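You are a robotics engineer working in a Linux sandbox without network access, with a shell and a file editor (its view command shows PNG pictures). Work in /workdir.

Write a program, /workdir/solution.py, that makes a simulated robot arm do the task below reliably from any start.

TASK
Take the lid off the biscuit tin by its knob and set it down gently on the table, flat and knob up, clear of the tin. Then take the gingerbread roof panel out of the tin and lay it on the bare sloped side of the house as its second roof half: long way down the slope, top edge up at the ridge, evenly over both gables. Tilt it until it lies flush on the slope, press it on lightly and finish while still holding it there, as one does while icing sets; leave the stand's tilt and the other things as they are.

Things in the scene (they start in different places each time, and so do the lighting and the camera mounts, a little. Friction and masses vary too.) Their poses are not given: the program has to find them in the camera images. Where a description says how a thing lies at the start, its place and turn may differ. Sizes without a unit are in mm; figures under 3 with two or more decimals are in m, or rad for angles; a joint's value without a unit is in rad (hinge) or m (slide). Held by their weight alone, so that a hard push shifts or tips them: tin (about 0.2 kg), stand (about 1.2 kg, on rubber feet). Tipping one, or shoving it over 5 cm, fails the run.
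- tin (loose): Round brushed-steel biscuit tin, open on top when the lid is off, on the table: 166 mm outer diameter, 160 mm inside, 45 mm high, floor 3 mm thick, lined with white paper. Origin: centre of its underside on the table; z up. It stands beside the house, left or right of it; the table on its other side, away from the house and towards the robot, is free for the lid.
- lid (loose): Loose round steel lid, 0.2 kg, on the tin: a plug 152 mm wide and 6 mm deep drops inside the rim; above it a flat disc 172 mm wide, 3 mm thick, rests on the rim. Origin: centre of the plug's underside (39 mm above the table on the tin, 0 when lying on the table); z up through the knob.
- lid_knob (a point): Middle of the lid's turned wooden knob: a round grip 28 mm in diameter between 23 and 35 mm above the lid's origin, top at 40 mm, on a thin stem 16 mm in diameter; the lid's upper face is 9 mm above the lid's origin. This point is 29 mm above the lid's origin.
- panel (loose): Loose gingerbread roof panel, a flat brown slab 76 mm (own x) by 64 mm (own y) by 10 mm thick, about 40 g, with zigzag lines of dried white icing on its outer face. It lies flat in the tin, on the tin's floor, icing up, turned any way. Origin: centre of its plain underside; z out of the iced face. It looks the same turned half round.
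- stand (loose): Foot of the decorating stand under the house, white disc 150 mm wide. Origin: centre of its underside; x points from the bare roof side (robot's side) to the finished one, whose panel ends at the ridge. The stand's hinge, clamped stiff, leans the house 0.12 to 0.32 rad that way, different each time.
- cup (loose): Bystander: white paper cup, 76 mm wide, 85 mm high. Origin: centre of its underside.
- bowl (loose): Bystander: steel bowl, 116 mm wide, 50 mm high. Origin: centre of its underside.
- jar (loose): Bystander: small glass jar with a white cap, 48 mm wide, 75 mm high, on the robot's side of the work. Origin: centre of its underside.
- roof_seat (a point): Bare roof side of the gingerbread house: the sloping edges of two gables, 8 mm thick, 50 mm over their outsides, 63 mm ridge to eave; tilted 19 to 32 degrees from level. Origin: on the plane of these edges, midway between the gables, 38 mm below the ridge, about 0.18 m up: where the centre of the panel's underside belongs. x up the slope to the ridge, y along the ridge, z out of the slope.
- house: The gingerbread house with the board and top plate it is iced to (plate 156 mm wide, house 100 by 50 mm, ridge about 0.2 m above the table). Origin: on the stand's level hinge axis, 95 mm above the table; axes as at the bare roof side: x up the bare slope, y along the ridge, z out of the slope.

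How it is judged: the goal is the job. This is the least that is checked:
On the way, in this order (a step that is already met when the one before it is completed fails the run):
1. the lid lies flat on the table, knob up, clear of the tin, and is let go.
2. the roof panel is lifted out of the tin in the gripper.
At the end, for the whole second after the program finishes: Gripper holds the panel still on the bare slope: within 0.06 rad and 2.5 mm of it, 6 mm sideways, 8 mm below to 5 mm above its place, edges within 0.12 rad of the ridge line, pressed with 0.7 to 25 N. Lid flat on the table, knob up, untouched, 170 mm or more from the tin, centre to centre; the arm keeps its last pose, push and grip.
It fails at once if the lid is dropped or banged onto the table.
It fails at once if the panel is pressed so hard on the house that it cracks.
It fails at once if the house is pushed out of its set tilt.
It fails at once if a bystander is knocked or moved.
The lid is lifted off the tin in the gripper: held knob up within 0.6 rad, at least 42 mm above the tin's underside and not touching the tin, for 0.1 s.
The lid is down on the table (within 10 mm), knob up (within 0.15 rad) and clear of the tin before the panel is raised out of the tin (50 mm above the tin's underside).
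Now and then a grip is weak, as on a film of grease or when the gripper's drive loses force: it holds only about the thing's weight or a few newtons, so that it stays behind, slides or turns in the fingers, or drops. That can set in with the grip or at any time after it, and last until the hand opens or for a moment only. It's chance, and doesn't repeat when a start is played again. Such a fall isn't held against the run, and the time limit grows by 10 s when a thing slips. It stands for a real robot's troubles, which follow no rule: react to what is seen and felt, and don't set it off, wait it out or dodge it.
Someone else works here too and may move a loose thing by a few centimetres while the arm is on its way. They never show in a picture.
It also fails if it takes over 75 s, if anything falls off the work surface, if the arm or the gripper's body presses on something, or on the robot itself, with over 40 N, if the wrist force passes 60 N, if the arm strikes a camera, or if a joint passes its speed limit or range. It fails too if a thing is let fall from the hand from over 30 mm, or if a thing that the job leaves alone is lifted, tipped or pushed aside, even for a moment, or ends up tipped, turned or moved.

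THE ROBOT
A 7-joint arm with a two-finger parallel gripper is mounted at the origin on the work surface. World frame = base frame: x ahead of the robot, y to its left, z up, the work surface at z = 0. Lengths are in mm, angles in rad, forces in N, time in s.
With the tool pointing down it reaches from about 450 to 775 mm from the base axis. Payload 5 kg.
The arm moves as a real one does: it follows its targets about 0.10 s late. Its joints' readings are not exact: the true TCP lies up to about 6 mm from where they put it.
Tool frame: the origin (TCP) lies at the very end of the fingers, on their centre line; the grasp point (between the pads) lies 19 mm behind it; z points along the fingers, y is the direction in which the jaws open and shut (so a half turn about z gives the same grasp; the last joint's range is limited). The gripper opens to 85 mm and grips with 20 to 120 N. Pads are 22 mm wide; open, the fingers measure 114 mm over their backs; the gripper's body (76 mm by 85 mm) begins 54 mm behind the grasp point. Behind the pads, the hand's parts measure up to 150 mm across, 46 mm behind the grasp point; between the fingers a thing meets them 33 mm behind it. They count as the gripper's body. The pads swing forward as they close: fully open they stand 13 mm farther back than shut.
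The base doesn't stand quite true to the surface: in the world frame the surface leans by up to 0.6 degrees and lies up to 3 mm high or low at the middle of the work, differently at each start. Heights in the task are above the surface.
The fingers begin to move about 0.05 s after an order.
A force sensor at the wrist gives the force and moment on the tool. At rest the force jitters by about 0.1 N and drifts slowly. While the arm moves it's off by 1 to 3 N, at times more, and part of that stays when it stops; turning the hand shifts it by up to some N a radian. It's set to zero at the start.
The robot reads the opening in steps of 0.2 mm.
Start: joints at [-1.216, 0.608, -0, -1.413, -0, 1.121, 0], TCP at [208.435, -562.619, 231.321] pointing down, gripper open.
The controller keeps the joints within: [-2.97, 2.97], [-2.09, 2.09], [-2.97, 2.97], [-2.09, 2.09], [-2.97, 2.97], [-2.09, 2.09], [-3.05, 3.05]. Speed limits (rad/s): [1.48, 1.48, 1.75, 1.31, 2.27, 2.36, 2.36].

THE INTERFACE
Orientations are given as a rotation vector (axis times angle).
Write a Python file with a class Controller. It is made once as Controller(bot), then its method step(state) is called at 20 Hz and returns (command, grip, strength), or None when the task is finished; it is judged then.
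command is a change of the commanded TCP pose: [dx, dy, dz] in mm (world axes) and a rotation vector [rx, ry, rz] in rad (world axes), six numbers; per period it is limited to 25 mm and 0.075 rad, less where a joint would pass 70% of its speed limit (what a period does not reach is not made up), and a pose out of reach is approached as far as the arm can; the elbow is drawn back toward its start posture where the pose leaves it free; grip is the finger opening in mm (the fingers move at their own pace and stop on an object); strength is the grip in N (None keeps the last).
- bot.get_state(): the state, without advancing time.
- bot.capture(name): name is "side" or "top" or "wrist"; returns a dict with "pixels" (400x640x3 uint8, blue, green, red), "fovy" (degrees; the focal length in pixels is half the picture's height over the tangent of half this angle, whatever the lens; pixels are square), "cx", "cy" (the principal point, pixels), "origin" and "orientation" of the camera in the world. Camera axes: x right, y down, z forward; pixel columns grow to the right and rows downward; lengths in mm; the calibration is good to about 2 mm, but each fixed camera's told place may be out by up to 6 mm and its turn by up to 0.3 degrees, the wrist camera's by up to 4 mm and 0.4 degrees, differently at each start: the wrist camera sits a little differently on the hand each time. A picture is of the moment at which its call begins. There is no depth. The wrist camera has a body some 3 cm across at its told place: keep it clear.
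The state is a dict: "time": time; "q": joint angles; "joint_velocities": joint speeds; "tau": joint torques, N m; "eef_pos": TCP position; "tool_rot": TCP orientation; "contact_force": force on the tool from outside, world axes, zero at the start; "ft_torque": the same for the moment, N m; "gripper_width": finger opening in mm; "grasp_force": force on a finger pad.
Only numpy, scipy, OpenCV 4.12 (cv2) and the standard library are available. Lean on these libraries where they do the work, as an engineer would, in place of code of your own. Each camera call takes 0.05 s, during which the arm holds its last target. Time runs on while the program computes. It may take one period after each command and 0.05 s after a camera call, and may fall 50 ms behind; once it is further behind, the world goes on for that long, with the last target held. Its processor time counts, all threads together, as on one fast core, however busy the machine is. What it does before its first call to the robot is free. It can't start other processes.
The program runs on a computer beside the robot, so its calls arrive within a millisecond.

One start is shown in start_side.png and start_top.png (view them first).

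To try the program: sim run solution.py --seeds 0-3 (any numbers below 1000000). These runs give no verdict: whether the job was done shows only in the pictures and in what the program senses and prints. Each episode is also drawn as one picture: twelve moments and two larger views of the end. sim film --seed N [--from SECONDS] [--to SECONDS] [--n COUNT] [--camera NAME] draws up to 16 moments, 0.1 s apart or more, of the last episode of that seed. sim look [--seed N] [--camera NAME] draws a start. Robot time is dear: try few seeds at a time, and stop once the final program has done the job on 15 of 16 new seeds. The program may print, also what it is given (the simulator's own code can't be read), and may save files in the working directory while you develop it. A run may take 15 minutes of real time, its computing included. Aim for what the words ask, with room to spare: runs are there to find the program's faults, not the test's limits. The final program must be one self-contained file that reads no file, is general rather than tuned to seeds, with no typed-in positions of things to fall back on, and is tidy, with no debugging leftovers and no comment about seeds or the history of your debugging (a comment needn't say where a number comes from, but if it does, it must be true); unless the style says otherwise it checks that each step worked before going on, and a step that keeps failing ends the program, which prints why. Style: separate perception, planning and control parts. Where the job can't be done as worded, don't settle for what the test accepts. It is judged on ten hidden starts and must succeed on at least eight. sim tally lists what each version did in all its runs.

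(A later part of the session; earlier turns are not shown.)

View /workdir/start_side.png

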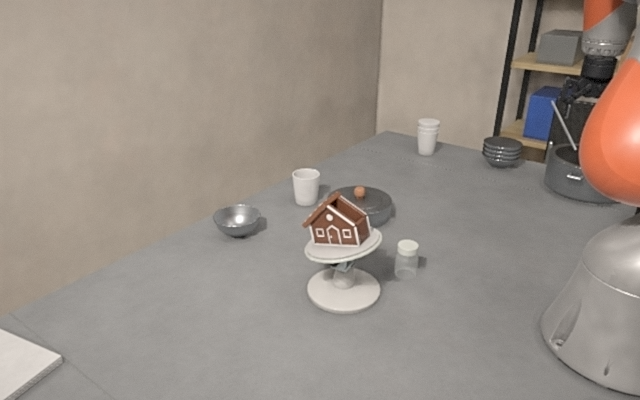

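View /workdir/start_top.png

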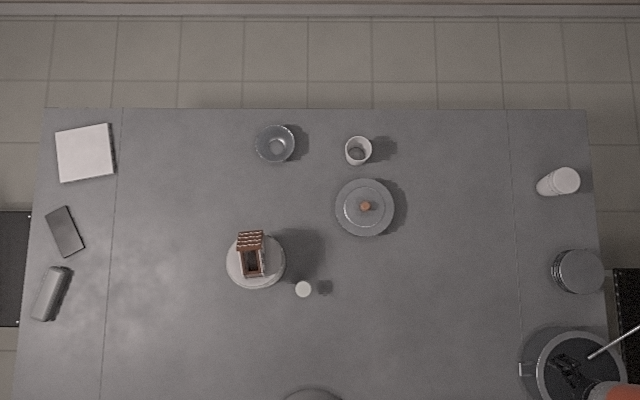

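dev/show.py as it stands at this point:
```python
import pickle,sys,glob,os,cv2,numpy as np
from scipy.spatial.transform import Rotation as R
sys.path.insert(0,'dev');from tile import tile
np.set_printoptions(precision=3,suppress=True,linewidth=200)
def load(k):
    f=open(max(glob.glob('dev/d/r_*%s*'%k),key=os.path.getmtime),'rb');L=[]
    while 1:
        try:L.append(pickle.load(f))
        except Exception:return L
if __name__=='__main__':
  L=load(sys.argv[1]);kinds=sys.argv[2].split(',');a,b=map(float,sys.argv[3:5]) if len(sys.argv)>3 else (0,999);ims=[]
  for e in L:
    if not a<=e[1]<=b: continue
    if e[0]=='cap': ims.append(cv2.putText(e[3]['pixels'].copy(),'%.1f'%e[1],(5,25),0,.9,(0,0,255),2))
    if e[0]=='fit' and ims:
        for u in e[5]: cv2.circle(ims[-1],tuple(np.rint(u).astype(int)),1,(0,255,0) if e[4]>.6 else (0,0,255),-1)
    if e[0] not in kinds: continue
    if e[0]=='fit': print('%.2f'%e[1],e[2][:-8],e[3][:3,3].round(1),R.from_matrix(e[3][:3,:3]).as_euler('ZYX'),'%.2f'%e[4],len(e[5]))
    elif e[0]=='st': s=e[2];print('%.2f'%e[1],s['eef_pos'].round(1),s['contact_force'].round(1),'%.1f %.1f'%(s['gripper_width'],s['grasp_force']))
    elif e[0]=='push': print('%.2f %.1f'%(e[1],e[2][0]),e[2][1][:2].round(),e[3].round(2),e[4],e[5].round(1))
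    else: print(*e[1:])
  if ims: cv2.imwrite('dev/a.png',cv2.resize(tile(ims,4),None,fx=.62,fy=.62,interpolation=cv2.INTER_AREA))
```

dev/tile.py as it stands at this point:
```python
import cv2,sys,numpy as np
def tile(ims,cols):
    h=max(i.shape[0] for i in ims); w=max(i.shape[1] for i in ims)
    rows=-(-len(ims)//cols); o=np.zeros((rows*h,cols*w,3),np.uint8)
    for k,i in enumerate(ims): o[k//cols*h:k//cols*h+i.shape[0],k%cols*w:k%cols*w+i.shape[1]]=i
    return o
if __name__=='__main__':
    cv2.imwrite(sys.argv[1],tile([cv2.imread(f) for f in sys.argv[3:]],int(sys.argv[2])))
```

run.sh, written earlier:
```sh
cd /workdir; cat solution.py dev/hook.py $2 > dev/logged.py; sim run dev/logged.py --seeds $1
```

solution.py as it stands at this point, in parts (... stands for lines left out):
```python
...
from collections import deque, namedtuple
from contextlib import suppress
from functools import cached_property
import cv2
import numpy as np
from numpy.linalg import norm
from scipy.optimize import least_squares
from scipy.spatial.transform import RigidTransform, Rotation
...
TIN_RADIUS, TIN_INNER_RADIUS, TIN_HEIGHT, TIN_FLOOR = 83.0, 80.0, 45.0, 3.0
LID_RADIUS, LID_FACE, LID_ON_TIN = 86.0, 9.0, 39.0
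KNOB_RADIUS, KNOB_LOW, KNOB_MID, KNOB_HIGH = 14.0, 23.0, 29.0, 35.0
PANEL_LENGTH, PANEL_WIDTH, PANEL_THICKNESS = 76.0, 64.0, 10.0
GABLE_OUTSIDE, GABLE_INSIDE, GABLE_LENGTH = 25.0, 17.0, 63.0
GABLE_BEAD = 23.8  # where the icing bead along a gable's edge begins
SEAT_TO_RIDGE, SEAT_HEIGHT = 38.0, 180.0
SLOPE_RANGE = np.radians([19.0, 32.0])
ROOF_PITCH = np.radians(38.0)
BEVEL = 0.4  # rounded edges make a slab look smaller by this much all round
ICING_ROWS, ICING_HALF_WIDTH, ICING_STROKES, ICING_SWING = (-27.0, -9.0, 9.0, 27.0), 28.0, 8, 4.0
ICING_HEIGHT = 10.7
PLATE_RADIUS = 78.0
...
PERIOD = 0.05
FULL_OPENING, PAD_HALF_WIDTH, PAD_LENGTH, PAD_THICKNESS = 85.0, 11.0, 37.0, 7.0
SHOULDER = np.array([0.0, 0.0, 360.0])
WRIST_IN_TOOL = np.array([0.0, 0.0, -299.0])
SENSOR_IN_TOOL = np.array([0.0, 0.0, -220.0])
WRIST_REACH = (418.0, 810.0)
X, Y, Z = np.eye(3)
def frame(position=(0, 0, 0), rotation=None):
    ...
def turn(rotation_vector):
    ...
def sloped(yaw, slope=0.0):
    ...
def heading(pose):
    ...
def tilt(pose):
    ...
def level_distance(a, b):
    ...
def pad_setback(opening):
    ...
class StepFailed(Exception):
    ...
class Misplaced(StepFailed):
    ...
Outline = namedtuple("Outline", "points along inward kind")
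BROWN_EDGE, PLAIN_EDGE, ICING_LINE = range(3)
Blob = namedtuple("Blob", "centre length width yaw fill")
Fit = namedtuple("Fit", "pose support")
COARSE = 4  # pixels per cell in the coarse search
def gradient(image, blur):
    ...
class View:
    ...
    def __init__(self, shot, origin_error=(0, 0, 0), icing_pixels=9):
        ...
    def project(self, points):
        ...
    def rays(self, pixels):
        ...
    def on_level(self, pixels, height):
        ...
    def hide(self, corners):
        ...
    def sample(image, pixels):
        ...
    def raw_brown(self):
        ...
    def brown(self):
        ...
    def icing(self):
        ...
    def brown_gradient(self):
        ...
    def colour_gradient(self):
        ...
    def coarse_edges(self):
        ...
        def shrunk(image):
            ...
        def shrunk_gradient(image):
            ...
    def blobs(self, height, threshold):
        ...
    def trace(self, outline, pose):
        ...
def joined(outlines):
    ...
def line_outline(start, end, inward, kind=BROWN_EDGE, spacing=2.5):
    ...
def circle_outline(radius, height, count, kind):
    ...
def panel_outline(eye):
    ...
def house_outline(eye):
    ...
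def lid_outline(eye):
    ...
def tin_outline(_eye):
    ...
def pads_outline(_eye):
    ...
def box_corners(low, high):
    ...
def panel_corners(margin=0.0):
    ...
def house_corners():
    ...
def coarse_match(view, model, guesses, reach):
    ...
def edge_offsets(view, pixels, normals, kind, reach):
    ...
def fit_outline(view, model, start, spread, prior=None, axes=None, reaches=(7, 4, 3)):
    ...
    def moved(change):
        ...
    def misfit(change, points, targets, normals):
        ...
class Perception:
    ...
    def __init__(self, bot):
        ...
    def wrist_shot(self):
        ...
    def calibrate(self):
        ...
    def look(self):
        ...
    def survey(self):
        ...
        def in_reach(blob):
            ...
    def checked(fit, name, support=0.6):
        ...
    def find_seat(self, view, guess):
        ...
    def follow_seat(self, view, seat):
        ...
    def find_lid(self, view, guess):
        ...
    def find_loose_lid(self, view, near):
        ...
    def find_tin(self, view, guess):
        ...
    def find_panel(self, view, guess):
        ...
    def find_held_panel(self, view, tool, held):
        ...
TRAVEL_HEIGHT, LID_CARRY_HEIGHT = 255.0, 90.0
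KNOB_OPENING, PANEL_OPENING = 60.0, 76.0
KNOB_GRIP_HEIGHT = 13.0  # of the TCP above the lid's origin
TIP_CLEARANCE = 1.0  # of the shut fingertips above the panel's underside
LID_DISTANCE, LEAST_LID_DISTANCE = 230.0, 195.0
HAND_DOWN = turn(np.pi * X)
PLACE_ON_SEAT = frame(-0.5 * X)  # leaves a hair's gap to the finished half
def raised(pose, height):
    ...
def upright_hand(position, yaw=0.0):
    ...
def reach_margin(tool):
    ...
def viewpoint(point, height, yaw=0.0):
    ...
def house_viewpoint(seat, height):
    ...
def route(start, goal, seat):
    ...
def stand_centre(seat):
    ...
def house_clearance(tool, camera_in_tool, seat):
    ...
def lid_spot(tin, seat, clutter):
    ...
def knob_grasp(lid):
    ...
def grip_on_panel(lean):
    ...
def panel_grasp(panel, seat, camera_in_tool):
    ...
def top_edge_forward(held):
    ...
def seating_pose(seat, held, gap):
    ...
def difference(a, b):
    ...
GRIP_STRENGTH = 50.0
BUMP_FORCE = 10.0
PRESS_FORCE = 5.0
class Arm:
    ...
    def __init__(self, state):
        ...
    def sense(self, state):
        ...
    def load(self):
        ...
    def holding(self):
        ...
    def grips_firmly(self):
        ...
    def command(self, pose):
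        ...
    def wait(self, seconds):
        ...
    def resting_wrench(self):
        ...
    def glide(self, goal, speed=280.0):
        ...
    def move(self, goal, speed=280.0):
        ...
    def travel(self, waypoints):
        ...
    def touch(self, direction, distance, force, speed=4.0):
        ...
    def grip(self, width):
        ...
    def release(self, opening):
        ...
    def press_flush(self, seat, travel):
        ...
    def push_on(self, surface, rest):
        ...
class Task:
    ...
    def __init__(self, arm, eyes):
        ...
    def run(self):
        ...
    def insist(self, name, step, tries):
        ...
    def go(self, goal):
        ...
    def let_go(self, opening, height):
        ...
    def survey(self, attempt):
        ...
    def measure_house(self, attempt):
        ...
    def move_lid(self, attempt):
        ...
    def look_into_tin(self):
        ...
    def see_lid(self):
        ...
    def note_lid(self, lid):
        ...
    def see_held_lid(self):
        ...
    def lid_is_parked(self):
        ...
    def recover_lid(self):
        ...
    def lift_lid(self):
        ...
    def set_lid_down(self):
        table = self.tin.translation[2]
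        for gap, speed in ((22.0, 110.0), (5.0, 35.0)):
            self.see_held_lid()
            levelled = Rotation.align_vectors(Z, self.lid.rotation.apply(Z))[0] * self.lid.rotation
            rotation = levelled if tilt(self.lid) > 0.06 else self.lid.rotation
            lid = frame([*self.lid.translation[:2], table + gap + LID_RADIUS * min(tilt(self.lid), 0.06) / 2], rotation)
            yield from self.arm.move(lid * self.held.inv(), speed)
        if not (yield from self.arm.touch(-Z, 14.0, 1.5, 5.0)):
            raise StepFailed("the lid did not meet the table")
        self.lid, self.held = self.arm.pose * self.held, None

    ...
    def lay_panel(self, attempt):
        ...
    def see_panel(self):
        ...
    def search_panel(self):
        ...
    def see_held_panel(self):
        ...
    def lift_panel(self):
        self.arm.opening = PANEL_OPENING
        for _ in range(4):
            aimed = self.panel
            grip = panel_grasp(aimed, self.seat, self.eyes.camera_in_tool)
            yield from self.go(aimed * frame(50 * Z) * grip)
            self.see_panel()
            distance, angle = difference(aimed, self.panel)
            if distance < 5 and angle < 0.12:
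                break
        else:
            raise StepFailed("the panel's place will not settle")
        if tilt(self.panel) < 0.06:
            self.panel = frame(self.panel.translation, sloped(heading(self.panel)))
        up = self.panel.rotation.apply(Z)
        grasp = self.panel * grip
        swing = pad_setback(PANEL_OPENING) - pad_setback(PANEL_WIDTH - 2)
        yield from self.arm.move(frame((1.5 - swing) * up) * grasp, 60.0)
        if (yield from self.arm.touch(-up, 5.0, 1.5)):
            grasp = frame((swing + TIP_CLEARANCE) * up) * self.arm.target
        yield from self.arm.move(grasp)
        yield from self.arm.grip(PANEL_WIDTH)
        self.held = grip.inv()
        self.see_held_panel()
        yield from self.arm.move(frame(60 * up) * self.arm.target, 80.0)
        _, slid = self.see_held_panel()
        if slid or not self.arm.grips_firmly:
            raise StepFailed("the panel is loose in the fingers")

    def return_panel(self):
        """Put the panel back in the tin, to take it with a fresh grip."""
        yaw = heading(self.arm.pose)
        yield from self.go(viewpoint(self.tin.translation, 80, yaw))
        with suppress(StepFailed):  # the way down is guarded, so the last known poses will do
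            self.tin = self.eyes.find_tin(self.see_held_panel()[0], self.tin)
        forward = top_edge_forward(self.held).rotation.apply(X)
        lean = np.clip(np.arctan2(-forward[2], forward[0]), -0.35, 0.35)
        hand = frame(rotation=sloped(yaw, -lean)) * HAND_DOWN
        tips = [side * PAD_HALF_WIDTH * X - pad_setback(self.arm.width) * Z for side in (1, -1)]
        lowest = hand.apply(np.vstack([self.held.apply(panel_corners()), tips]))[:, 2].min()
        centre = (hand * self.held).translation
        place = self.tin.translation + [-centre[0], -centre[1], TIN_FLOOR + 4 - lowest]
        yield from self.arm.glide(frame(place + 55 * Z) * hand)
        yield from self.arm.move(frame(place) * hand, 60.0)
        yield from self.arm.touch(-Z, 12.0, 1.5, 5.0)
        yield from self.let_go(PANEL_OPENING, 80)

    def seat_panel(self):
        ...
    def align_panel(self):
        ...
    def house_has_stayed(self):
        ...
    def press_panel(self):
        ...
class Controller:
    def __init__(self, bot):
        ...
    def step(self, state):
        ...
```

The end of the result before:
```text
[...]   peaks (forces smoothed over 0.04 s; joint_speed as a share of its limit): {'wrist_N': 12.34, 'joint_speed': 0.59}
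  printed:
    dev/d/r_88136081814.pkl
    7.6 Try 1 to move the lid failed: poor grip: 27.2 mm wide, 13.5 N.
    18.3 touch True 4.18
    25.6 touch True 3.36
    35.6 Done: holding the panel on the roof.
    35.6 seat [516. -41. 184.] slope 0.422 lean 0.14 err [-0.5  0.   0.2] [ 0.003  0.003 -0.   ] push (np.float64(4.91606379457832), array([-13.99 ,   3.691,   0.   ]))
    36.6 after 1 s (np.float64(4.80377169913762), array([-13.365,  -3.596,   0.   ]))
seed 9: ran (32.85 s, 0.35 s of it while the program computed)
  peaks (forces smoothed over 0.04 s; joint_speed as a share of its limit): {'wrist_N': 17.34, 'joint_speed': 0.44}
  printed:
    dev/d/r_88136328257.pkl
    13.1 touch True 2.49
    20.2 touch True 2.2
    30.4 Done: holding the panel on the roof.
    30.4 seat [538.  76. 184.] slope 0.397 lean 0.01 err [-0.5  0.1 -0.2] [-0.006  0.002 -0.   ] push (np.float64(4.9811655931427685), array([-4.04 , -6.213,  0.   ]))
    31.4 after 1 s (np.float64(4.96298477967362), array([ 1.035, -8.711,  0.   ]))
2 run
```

```bash
cd /workdir; python3 - <<'E'
exec(open('dev/ed.py').read())
rep("frame((1.5 - swing) * up) * grasp, 60.0","grasp, 60.0");rep("touch(-up, 5.0, 1.5)","touch(-up, swing + TIP_CLEARANCE + 4, 1.5)")
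rep("(5.0, 35.0)","(6.0, 35.0)");rep("touch(-Z, 14.0, 1.5, 5.0)","touch(-Z, 16.0, 1.5)");rep("TIN_FLOOR + 4 - lowest","TIN_FLOOR + 5 - lowest");rep("touch(-Z, 12.0, 1.5, 5.0)","touch(-Z, 12.0, 1.5)")
save()
E
cat > dev/stats.py <<'E'
import sys;sys.path.insert(0,'dev')
from show import *
for f in sorted(glob.glob('dev/d/r_*'),key=os.path.getmtime)[-int(sys.argv[1]):]:
    L=load(f[8:-4]);best={};n=0
    for e in L:
        if e[0]=='cap':n+=1
        if e[0]=='fit':best[n,e[2]]=max(best.get((n,e[2]),0),e[4])
    q=np.array([e[2]['q'] for e in L if e[0]=='st']);S=[e[2] for e in L if e[0]=='st']
    weak=[round(b['time'],1) for a,b in zip(S,S[1:]) if a['grasp_force']>30 and b['grasp_force']<=30]
    print(f[-10:-4],{k[:-8]:round(float(min(v for (_,m),v in best.items() if m==k)),2) for k in sorted({m for _,m in best})},abs(q).max(0)[[1,3,5,6]].round(2),weak)
E
python3 dev/stats.py 12; python3 - <<'E'
import sys,pickle,glob;sys.path.insert(0,'dev')
from solution import *
from tile import tile
d=pickle.load(open(sorted(glob.glob('dev/s_*'))[0],'rb'))['top']
class B:
    def capture(s,n): return d
o=[]
for k in range(48):
    d['pixels']=cv2.imread('dev/lk/top_%d.png'%k);seat,lid,cl=Perception(B()).survey();tin=raised(lid,-39);sp=lid_spot(tin,seat,cl);v=View(d);im=d['pixels'].copy()
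    for u in v.project(np.c_[cl,np.full(len(cl),45)]).round().astype(int): im[u[1],u[0]]=(0,200,200)
    P=lambda p:tuple(v.project(p).astype(int))
    cv2.circle(im,P(sp),29,(0,255,0),2);cv2.circle(im,P(lid.apply(35*Z)),3,(0,0,255),-1);cv2.line(im,P(seat.translation),P(seat.apply(100*X)),(255,0,0),2)
    o.append(cv2.resize(im[100:340,90:550],None,fx=.7,fy=.7,interpolation=3))
cv2.imwrite('dev/b.png',tile(o,6))
E
```

View /workdir/dev/b.png

```bash
cd /workdir; cat > dev/x_lid.py <<'E'
_ll=Task.lift_lid
def _l(s):
    yield from _ll(s)
    if 'once' not in _S:
        _S['once']=1
        d=lid_spot(s.tin,s.seat,s.clutter)-s.tin.translation;d/=norm(d)
        lid=frame(s.tin.translation+d*125+38*Z)*turn(0.29*np.cross(Z,d))
        yield from s.arm.move(raised(lid,45)*s.held.inv());yield from s.arm.move(lid*s.held.inv(),60)
        yield from s.arm.touch(-Z,30,1.5,7);yield from s.arm.release(50)
        raise StepFailed('staged: lid left leaning on the tin')
Task.lift_lid=_l
E
cat > dev/x_back.py <<'E'
_pp=Task.press_panel
def _p(s):
    yield from _pp(s)
    if 'once' not in _S:
        _S['once']=1; raise StepFailed('staged: gives way')
Task.press_panel=_p
E
cat > dev/x_table.py <<'E'
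_lp=Task.lift_panel
def _p(s):
    yield from _lp(s)
    if 'once' not in _S:
        _S['once']=1
        p=(s.tin.translation+s.seat.translation)/2+20*X;p[2]=s.tin.translation[2]+5
        g=frame(p,sloped(1.0))*top_edge_forward(s.held).inv()
        yield from s.arm.move(raised(g,70));yield from s.arm.move(g,80);yield from s.arm.touch(-Z,12,1.5);yield from s.let_go(76,255)
        yield from s.arm.move(frame([30,40,0])*s.arm.target)
        s.seat=frame([22,-25,0])*s.seat
        raise StepFailed('staged: panel on the table, house belief shifted')
Task.lift_panel=_p
E
(bash dev/run.sh 10 dev/x_lid.py & sleep 2; bash dev/run.sh 17 dev/x_back.py & sleep 2; bash dev/run.sh 11 dev/x_table.py; wait) | grep -v drawn
```

```text
227710 {'house': 1.0, 'lid': 0.94, 'pads': 0.74, 'panel': 1.0, 'tin': 0.81} [0.96 1.74 1.38 0.59] [13.0]
145955 {'house': 0.98, 'lid': 0.83, 'pads': 0.79, 'panel': 0.32, 'tin': 0.78} [1.05 1.87 1.33 2.1 ] [14.0, 27.4, 33.2]
162904 {'house': 1.0, 'lid': 0.86, 'pads': 0.79, 'panel': 0.31, 'tin': 0.85} [1.38 2.02 1.85 0.47] [13.7, 32.9]
324793 {'house': 1.0, 'lid': 0.9, 'pads': 0.85, 'panel': 0.25, 'tin': 0.84} [0.98 2.   1.41 0.9 ] [13.4, 31.6]
912946 {'house': 0.98, 'lid': 0.94, 'pads': 0.74, 'panel': 0.9, 'tin': 0.81} [0.96 1.75 1.38 0.59] [13.0, 24.1]
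168466 {'house': 0.98, 'lid': 0.85, 'pads': 0.74, 'panel': 0.87, 'tin': 0.83} [1.24 1.75 1.31 0.71] [14.1]
968121 {'house': 0.97, 'lid': 0.77, 'pads': 0.74, 'panel': 0.87, 'tin': 0.74} [1.02 1.72 1.4  1.18] [14.1]
058046 {'house': 0.99, 'lid': 0.87, 'pads': 0.84, 'panel': 0.88, 'tin': 0.83} [1.02 1.61 1.43 0.52] [13.0]
453043 {'house': 0.96, 'lid': 0.83, 'pads': 0.74, 'panel': 0.9, 'tin': 0.84} [1.14 1.78 1.4  1.13] [14.6, 24.1]
977079 {'house': 0.97, 'lid': 0.94, 'pads': 0.74, 'panel': 0.88, 'tin': 0.83} [0.95 1.66 1.45 0.67] [13.2, 20.5]
328257 {'house': 1.0, 'lid': 0.81, 'pads': 0.85, 'panel': 0.88, 'tin': 0.81} [0.89 2.01 1.2  1.15] [13.2]
081814 {'house': 0.99, 'lid': 0.78, 'pads': 0.74, 'panel': 0.88, 'tin': 0.85} [1.09 2.   1.42 0.74] [7.5, 18.4]
```

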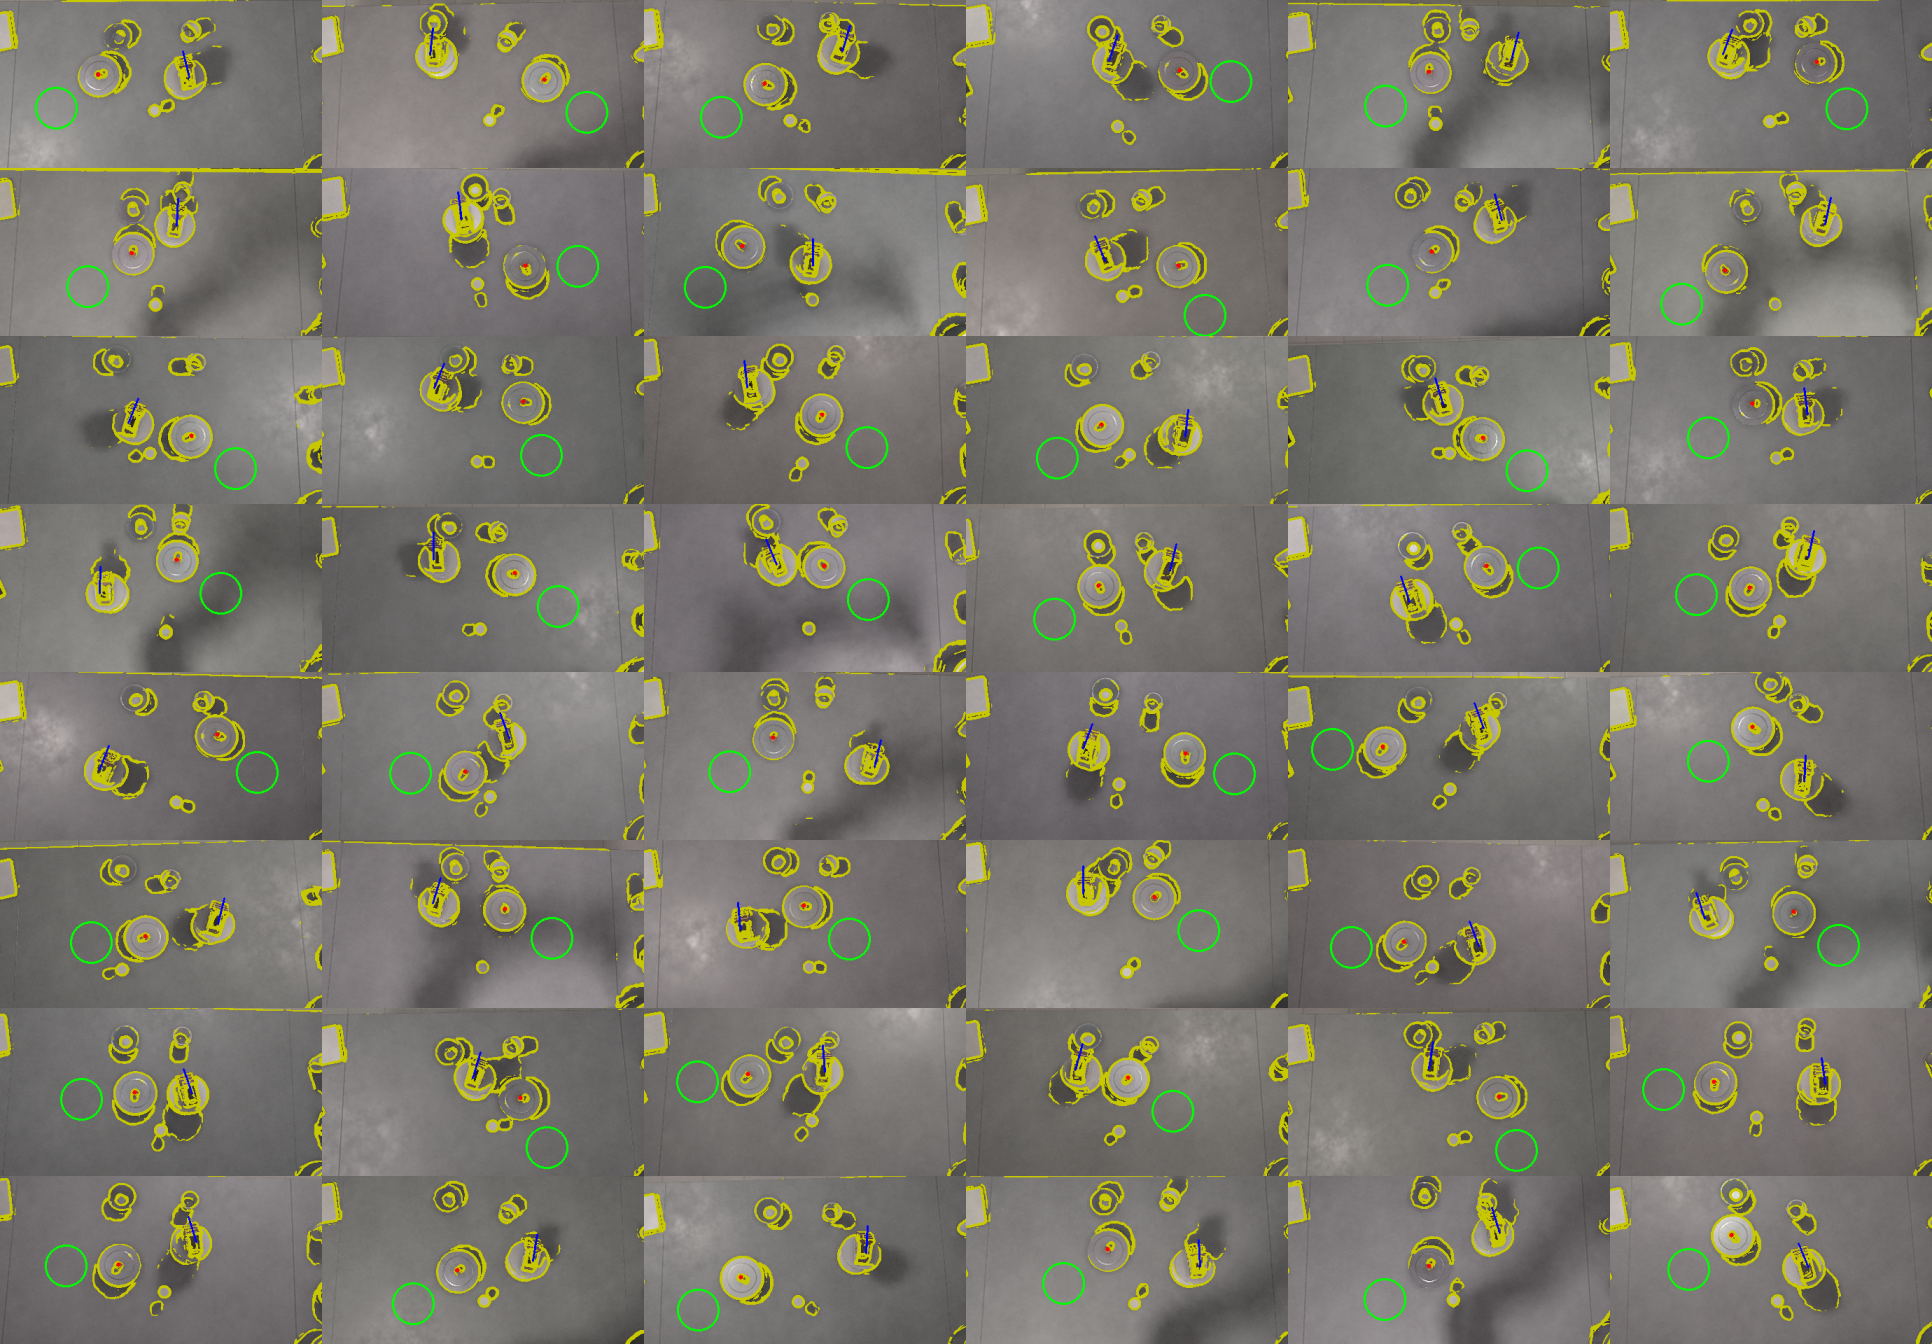

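```text
seed 10: ran (44.78 s, 0.47 s of it while the program computed)
  peaks (forces smoothed over 0.04 s; joint_speed as a share of its limit): {'wrist_N': 18.36, 'joint_speed': 0.66}
  printed:
    dev/d/r_88219141994.pkl
    12.3 touch True 5.27
    12.6 Try 1 to move the lid failed: staged: lid left leaning on the tin.
    24.3 touch True 4.02
    32.3 touch True 3.36
    42.4 Done: holding the panel on the roof.
    42.4 seat [ 674. -204.  184.] slope 0.389 lean 0.01 err [-0.6  0.   0.2] [-0.001 -0.    -0.001] push (np.float64(5.188307683706947), array([ 1.875,  8.004, -0.   ]))
    43.4 after 1 s (np.float64(5.346928363353977), array([ 3.43 ,  7.392, -0.   ]))
1 run
seed 17: ran (52.1 s, 0.25 s of it while the program computed)
  peaks (forces smoothed over 0.04 s; joint_speed as a share of its limit): {'wrist_N': 13.27, 'joint_speed': 0.62}
  printed:
    dev/d/r_88221158832.pkl
    12.9 touch True 3.79
    20.2 touch True 5.13
    29.9 Try 1 to lay the panel failed: staged: gives way.
    35.9 touch True 3.76
    40.5 touch True 4.36
    49.7 Done: holding the panel on the roof.
    49.7 seat [ 579. -117.  184.] slope 0.425 lean 0.00 err [-0.5 -0.   0.3] [-0.003  0.003  0.   ] push (np.float64(5.042620026274272), array([-4.372,  0.1  ,  0.   ]))
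    50.7 after 1 s (np.float64(5.004557088032991), array([-9.309,  2.082,  0.   ]))
1 run
seed 11: ran (54.4 s, 0.55 s of it while the program computed)
  peaks (forces smoothed over 0.04 s; joint_speed as a share of its limit): {'wrist_N': 16.75, 'joint_speed': 0.7}
  printed:
    dev/d/r_88223146500.pkl
    13.5 touch True 6.82
    21.7 touch True 5.39
    27.6 touch True 2.99
    29.9 Try 1 to lay the panel failed: staged: panel on the table, house belief shifted.
    38.2 touch True 4.21
    52.0 Done: holding the panel on the roof.
    52.0 seat [ 676. -188.  181.] slope 0.447 lean 0.01 err [-0.5 -0.1  0.7] [-0.006  0.003 -0.   ] push (np.float64(5.117448955793094), array([-5.023,  0.057,  0.   ]))
    53.0 after 1 s (np.float64(5.179242157416101), array([-1.772,  1.332,  0.   ]))
1 run
```

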